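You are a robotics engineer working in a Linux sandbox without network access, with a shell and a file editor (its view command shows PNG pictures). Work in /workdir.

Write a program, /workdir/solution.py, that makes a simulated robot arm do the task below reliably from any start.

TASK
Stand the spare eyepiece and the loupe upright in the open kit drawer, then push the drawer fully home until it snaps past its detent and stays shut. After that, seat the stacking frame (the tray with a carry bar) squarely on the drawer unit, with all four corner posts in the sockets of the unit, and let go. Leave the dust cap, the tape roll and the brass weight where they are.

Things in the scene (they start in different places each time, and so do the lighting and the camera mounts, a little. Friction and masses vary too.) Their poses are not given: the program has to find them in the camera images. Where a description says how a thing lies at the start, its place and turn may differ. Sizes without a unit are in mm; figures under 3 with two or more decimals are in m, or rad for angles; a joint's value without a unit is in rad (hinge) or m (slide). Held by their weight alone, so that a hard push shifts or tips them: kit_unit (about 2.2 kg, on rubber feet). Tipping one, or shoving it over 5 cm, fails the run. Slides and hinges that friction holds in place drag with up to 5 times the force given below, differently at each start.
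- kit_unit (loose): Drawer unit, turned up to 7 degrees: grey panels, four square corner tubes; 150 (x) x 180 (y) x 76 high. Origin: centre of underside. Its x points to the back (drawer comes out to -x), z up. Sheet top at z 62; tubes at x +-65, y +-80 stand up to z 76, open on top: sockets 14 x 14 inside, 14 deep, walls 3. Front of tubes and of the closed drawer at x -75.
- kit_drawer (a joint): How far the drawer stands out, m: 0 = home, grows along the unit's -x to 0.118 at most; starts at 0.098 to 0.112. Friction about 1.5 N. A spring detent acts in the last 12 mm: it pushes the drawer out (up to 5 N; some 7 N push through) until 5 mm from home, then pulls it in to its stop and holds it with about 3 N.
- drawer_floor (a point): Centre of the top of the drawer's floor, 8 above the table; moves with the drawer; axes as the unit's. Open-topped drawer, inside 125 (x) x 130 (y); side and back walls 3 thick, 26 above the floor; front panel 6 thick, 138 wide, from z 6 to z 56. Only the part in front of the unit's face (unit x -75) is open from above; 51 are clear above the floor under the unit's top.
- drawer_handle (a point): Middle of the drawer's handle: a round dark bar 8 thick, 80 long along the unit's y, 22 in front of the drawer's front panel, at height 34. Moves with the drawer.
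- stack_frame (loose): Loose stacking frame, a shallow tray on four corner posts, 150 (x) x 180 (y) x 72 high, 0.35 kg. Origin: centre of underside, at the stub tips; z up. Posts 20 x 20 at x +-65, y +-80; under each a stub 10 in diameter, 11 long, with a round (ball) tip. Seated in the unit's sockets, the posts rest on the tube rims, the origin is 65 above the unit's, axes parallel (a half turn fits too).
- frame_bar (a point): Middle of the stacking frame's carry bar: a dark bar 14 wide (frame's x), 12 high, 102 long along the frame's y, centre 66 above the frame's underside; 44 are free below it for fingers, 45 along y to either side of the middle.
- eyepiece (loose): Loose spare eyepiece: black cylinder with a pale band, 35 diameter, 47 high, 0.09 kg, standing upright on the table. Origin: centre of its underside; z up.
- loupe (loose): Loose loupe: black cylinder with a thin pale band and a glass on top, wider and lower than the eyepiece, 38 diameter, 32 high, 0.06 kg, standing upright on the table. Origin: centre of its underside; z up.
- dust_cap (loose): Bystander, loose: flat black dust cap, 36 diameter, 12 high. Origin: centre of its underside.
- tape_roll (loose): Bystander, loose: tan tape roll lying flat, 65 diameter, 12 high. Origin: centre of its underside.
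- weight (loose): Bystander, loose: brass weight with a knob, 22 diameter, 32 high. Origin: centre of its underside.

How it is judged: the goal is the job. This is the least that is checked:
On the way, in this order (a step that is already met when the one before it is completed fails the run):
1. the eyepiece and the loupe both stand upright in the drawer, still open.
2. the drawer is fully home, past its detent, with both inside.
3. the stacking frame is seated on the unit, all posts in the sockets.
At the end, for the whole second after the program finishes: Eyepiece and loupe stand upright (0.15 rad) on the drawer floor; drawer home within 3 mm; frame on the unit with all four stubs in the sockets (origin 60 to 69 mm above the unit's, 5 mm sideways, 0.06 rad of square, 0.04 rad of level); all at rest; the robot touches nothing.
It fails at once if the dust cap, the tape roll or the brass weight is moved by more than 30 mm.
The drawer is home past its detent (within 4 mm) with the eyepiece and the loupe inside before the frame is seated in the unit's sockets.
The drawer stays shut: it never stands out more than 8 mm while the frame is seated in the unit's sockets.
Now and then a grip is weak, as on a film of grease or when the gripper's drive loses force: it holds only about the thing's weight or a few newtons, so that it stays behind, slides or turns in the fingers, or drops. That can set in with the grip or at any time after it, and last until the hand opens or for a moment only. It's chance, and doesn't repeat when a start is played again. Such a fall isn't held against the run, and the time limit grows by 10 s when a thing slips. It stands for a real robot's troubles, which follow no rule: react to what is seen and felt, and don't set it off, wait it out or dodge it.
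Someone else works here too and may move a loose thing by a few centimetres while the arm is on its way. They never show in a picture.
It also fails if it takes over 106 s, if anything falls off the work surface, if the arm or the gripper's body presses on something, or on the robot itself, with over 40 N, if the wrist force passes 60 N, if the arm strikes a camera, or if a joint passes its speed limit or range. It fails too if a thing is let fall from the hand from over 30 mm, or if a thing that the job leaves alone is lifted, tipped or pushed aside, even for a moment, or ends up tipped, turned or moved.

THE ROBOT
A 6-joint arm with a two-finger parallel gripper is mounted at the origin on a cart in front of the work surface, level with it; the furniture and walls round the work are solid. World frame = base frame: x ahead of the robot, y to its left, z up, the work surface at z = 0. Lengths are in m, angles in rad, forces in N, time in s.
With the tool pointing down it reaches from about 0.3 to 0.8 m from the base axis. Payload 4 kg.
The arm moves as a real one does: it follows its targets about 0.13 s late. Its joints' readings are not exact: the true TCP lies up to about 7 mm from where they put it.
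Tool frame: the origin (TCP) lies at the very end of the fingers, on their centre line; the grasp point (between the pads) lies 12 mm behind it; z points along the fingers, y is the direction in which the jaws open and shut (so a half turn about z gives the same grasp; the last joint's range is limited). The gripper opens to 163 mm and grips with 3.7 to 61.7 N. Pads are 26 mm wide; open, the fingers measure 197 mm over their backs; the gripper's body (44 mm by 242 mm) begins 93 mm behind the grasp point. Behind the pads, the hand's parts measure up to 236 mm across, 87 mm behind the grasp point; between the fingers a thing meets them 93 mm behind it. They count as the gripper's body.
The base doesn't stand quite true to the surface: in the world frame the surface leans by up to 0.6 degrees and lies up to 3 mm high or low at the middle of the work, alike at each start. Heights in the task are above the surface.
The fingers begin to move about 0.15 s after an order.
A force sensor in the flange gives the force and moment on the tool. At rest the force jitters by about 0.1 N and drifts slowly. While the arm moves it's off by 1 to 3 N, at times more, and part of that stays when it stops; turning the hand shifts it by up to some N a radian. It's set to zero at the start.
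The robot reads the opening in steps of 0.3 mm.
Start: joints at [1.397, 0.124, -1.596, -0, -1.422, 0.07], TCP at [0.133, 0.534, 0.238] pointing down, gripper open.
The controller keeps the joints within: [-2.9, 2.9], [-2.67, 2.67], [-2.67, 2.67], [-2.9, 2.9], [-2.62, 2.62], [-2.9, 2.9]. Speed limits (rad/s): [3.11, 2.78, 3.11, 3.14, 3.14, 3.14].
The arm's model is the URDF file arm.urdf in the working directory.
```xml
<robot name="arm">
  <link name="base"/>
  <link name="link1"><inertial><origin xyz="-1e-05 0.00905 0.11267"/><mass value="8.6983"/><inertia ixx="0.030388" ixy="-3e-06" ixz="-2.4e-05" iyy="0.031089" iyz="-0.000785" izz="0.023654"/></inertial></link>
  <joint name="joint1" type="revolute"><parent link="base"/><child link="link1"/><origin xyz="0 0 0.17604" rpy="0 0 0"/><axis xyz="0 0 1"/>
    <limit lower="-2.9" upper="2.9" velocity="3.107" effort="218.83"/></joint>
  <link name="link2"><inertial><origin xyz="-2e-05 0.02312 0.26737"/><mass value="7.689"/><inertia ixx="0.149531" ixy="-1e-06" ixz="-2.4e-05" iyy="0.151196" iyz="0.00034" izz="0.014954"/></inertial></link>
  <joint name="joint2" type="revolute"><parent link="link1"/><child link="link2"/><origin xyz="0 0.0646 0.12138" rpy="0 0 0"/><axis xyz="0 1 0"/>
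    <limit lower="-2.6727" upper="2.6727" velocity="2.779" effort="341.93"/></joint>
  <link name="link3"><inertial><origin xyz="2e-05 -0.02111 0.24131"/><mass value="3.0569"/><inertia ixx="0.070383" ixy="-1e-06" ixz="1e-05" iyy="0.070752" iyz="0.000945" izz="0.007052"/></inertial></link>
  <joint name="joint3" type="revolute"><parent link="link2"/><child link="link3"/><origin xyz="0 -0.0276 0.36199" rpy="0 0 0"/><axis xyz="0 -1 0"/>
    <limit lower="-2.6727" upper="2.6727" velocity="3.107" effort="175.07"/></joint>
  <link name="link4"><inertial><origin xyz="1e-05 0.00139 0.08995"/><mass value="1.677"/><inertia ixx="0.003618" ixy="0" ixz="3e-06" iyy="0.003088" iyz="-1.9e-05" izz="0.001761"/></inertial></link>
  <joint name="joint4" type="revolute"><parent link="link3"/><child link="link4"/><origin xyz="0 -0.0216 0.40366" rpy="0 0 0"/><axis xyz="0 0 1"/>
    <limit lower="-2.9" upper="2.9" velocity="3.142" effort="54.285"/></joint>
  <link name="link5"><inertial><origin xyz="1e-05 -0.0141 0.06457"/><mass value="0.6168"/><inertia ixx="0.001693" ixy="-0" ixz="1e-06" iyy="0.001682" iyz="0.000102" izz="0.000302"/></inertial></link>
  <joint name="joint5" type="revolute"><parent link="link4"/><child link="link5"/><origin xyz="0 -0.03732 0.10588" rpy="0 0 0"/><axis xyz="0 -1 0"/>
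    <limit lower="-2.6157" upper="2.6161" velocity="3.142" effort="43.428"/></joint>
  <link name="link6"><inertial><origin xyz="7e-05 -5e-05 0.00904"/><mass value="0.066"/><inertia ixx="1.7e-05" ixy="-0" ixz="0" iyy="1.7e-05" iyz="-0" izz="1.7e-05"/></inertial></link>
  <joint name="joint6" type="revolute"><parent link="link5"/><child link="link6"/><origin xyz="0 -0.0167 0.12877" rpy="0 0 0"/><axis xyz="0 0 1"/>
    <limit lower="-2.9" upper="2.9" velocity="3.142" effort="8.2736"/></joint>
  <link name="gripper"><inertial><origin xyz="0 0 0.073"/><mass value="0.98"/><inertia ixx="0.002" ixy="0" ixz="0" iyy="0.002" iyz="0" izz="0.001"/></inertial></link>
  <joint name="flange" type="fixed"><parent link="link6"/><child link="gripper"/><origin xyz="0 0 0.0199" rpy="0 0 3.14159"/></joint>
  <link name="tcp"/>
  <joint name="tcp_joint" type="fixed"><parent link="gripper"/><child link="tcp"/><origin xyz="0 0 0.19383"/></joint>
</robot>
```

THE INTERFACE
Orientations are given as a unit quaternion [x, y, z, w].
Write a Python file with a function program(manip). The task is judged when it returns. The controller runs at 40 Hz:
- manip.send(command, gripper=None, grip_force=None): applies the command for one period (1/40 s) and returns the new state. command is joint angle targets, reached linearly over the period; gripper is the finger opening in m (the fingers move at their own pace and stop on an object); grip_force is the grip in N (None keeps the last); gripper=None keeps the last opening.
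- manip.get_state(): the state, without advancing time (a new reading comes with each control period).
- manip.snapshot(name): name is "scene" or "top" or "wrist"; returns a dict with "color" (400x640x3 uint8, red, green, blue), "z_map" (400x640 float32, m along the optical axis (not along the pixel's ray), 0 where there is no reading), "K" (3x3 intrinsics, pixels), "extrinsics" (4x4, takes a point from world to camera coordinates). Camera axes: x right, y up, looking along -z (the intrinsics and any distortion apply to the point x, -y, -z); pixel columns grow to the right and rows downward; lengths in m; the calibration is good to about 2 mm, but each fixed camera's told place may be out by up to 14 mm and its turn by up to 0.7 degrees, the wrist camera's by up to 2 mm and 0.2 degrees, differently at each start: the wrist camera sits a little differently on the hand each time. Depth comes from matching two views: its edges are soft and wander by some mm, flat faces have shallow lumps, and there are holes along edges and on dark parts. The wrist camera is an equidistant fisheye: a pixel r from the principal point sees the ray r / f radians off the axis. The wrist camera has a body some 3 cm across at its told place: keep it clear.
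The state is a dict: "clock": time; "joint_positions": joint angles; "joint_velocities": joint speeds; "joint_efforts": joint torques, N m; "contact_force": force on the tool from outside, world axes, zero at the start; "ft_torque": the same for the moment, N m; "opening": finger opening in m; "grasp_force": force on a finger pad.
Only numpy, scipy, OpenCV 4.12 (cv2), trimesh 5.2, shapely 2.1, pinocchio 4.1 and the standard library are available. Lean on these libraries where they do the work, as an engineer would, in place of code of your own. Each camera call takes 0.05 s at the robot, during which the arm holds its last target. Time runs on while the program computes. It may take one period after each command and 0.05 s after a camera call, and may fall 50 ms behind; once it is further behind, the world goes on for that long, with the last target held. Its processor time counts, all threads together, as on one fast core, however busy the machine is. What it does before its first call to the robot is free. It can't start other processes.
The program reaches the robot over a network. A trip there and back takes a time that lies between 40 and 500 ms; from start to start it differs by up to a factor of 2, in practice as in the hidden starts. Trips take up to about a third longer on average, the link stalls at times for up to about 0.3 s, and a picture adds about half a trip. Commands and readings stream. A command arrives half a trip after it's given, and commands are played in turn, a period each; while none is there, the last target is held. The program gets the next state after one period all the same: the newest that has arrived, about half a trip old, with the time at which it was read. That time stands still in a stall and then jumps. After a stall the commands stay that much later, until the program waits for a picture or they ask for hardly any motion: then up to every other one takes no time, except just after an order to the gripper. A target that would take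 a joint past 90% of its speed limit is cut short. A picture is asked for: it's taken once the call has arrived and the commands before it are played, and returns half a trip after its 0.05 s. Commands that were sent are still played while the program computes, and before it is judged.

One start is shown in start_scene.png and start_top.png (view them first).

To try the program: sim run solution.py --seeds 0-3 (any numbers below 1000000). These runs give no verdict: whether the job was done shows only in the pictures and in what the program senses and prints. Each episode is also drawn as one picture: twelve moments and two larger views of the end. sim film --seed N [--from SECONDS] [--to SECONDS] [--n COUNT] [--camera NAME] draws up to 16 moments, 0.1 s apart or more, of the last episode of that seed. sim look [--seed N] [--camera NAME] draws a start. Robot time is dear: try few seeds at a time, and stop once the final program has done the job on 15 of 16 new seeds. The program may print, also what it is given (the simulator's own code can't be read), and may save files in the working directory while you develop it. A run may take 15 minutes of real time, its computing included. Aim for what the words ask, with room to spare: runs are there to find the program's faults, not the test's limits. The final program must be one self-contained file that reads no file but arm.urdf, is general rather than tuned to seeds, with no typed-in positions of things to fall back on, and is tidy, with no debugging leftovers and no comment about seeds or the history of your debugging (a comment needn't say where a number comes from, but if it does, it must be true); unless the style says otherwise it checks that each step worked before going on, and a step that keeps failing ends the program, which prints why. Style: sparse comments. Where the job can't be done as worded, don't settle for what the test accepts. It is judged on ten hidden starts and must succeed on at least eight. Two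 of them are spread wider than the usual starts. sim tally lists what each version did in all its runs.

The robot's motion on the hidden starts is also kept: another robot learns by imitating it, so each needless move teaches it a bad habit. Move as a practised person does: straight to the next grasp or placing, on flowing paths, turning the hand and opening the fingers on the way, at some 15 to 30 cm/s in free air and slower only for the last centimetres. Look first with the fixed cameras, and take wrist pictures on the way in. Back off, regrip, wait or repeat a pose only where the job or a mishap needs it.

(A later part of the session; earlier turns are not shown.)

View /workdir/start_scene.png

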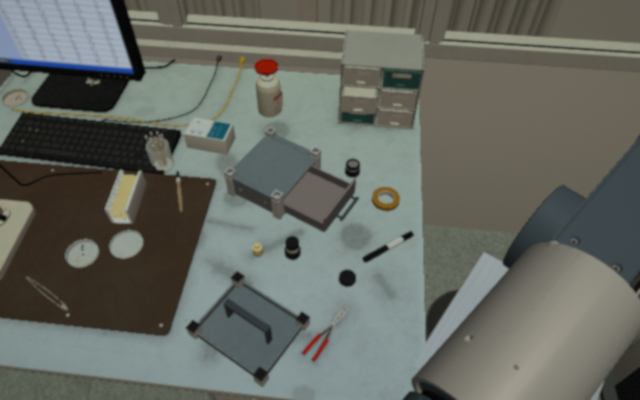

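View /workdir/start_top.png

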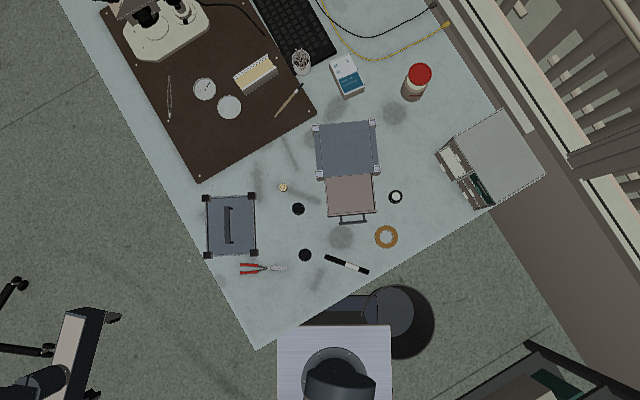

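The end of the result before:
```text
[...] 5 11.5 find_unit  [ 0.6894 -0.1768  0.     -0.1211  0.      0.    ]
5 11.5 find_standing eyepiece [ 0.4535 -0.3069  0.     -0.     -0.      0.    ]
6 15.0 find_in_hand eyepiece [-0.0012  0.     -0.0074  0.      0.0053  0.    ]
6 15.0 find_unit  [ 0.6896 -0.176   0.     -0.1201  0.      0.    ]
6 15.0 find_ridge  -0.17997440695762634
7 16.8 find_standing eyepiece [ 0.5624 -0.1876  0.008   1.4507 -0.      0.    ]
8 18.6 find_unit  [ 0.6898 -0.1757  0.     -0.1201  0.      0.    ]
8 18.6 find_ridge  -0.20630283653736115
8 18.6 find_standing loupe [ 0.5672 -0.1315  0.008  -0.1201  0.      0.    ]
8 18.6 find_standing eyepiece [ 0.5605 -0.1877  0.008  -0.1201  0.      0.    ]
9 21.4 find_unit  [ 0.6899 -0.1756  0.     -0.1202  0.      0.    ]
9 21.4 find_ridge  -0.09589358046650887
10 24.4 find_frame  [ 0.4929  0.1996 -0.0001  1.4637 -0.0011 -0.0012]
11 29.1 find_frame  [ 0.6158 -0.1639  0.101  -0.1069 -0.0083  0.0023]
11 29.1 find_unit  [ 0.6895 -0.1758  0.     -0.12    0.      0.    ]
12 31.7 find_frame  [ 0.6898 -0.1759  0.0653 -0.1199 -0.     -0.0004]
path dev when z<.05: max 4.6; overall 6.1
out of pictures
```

View /workdir/pics/a.png

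View /workdir/pics/b.png

View /workdir/pics/film_22_0.png

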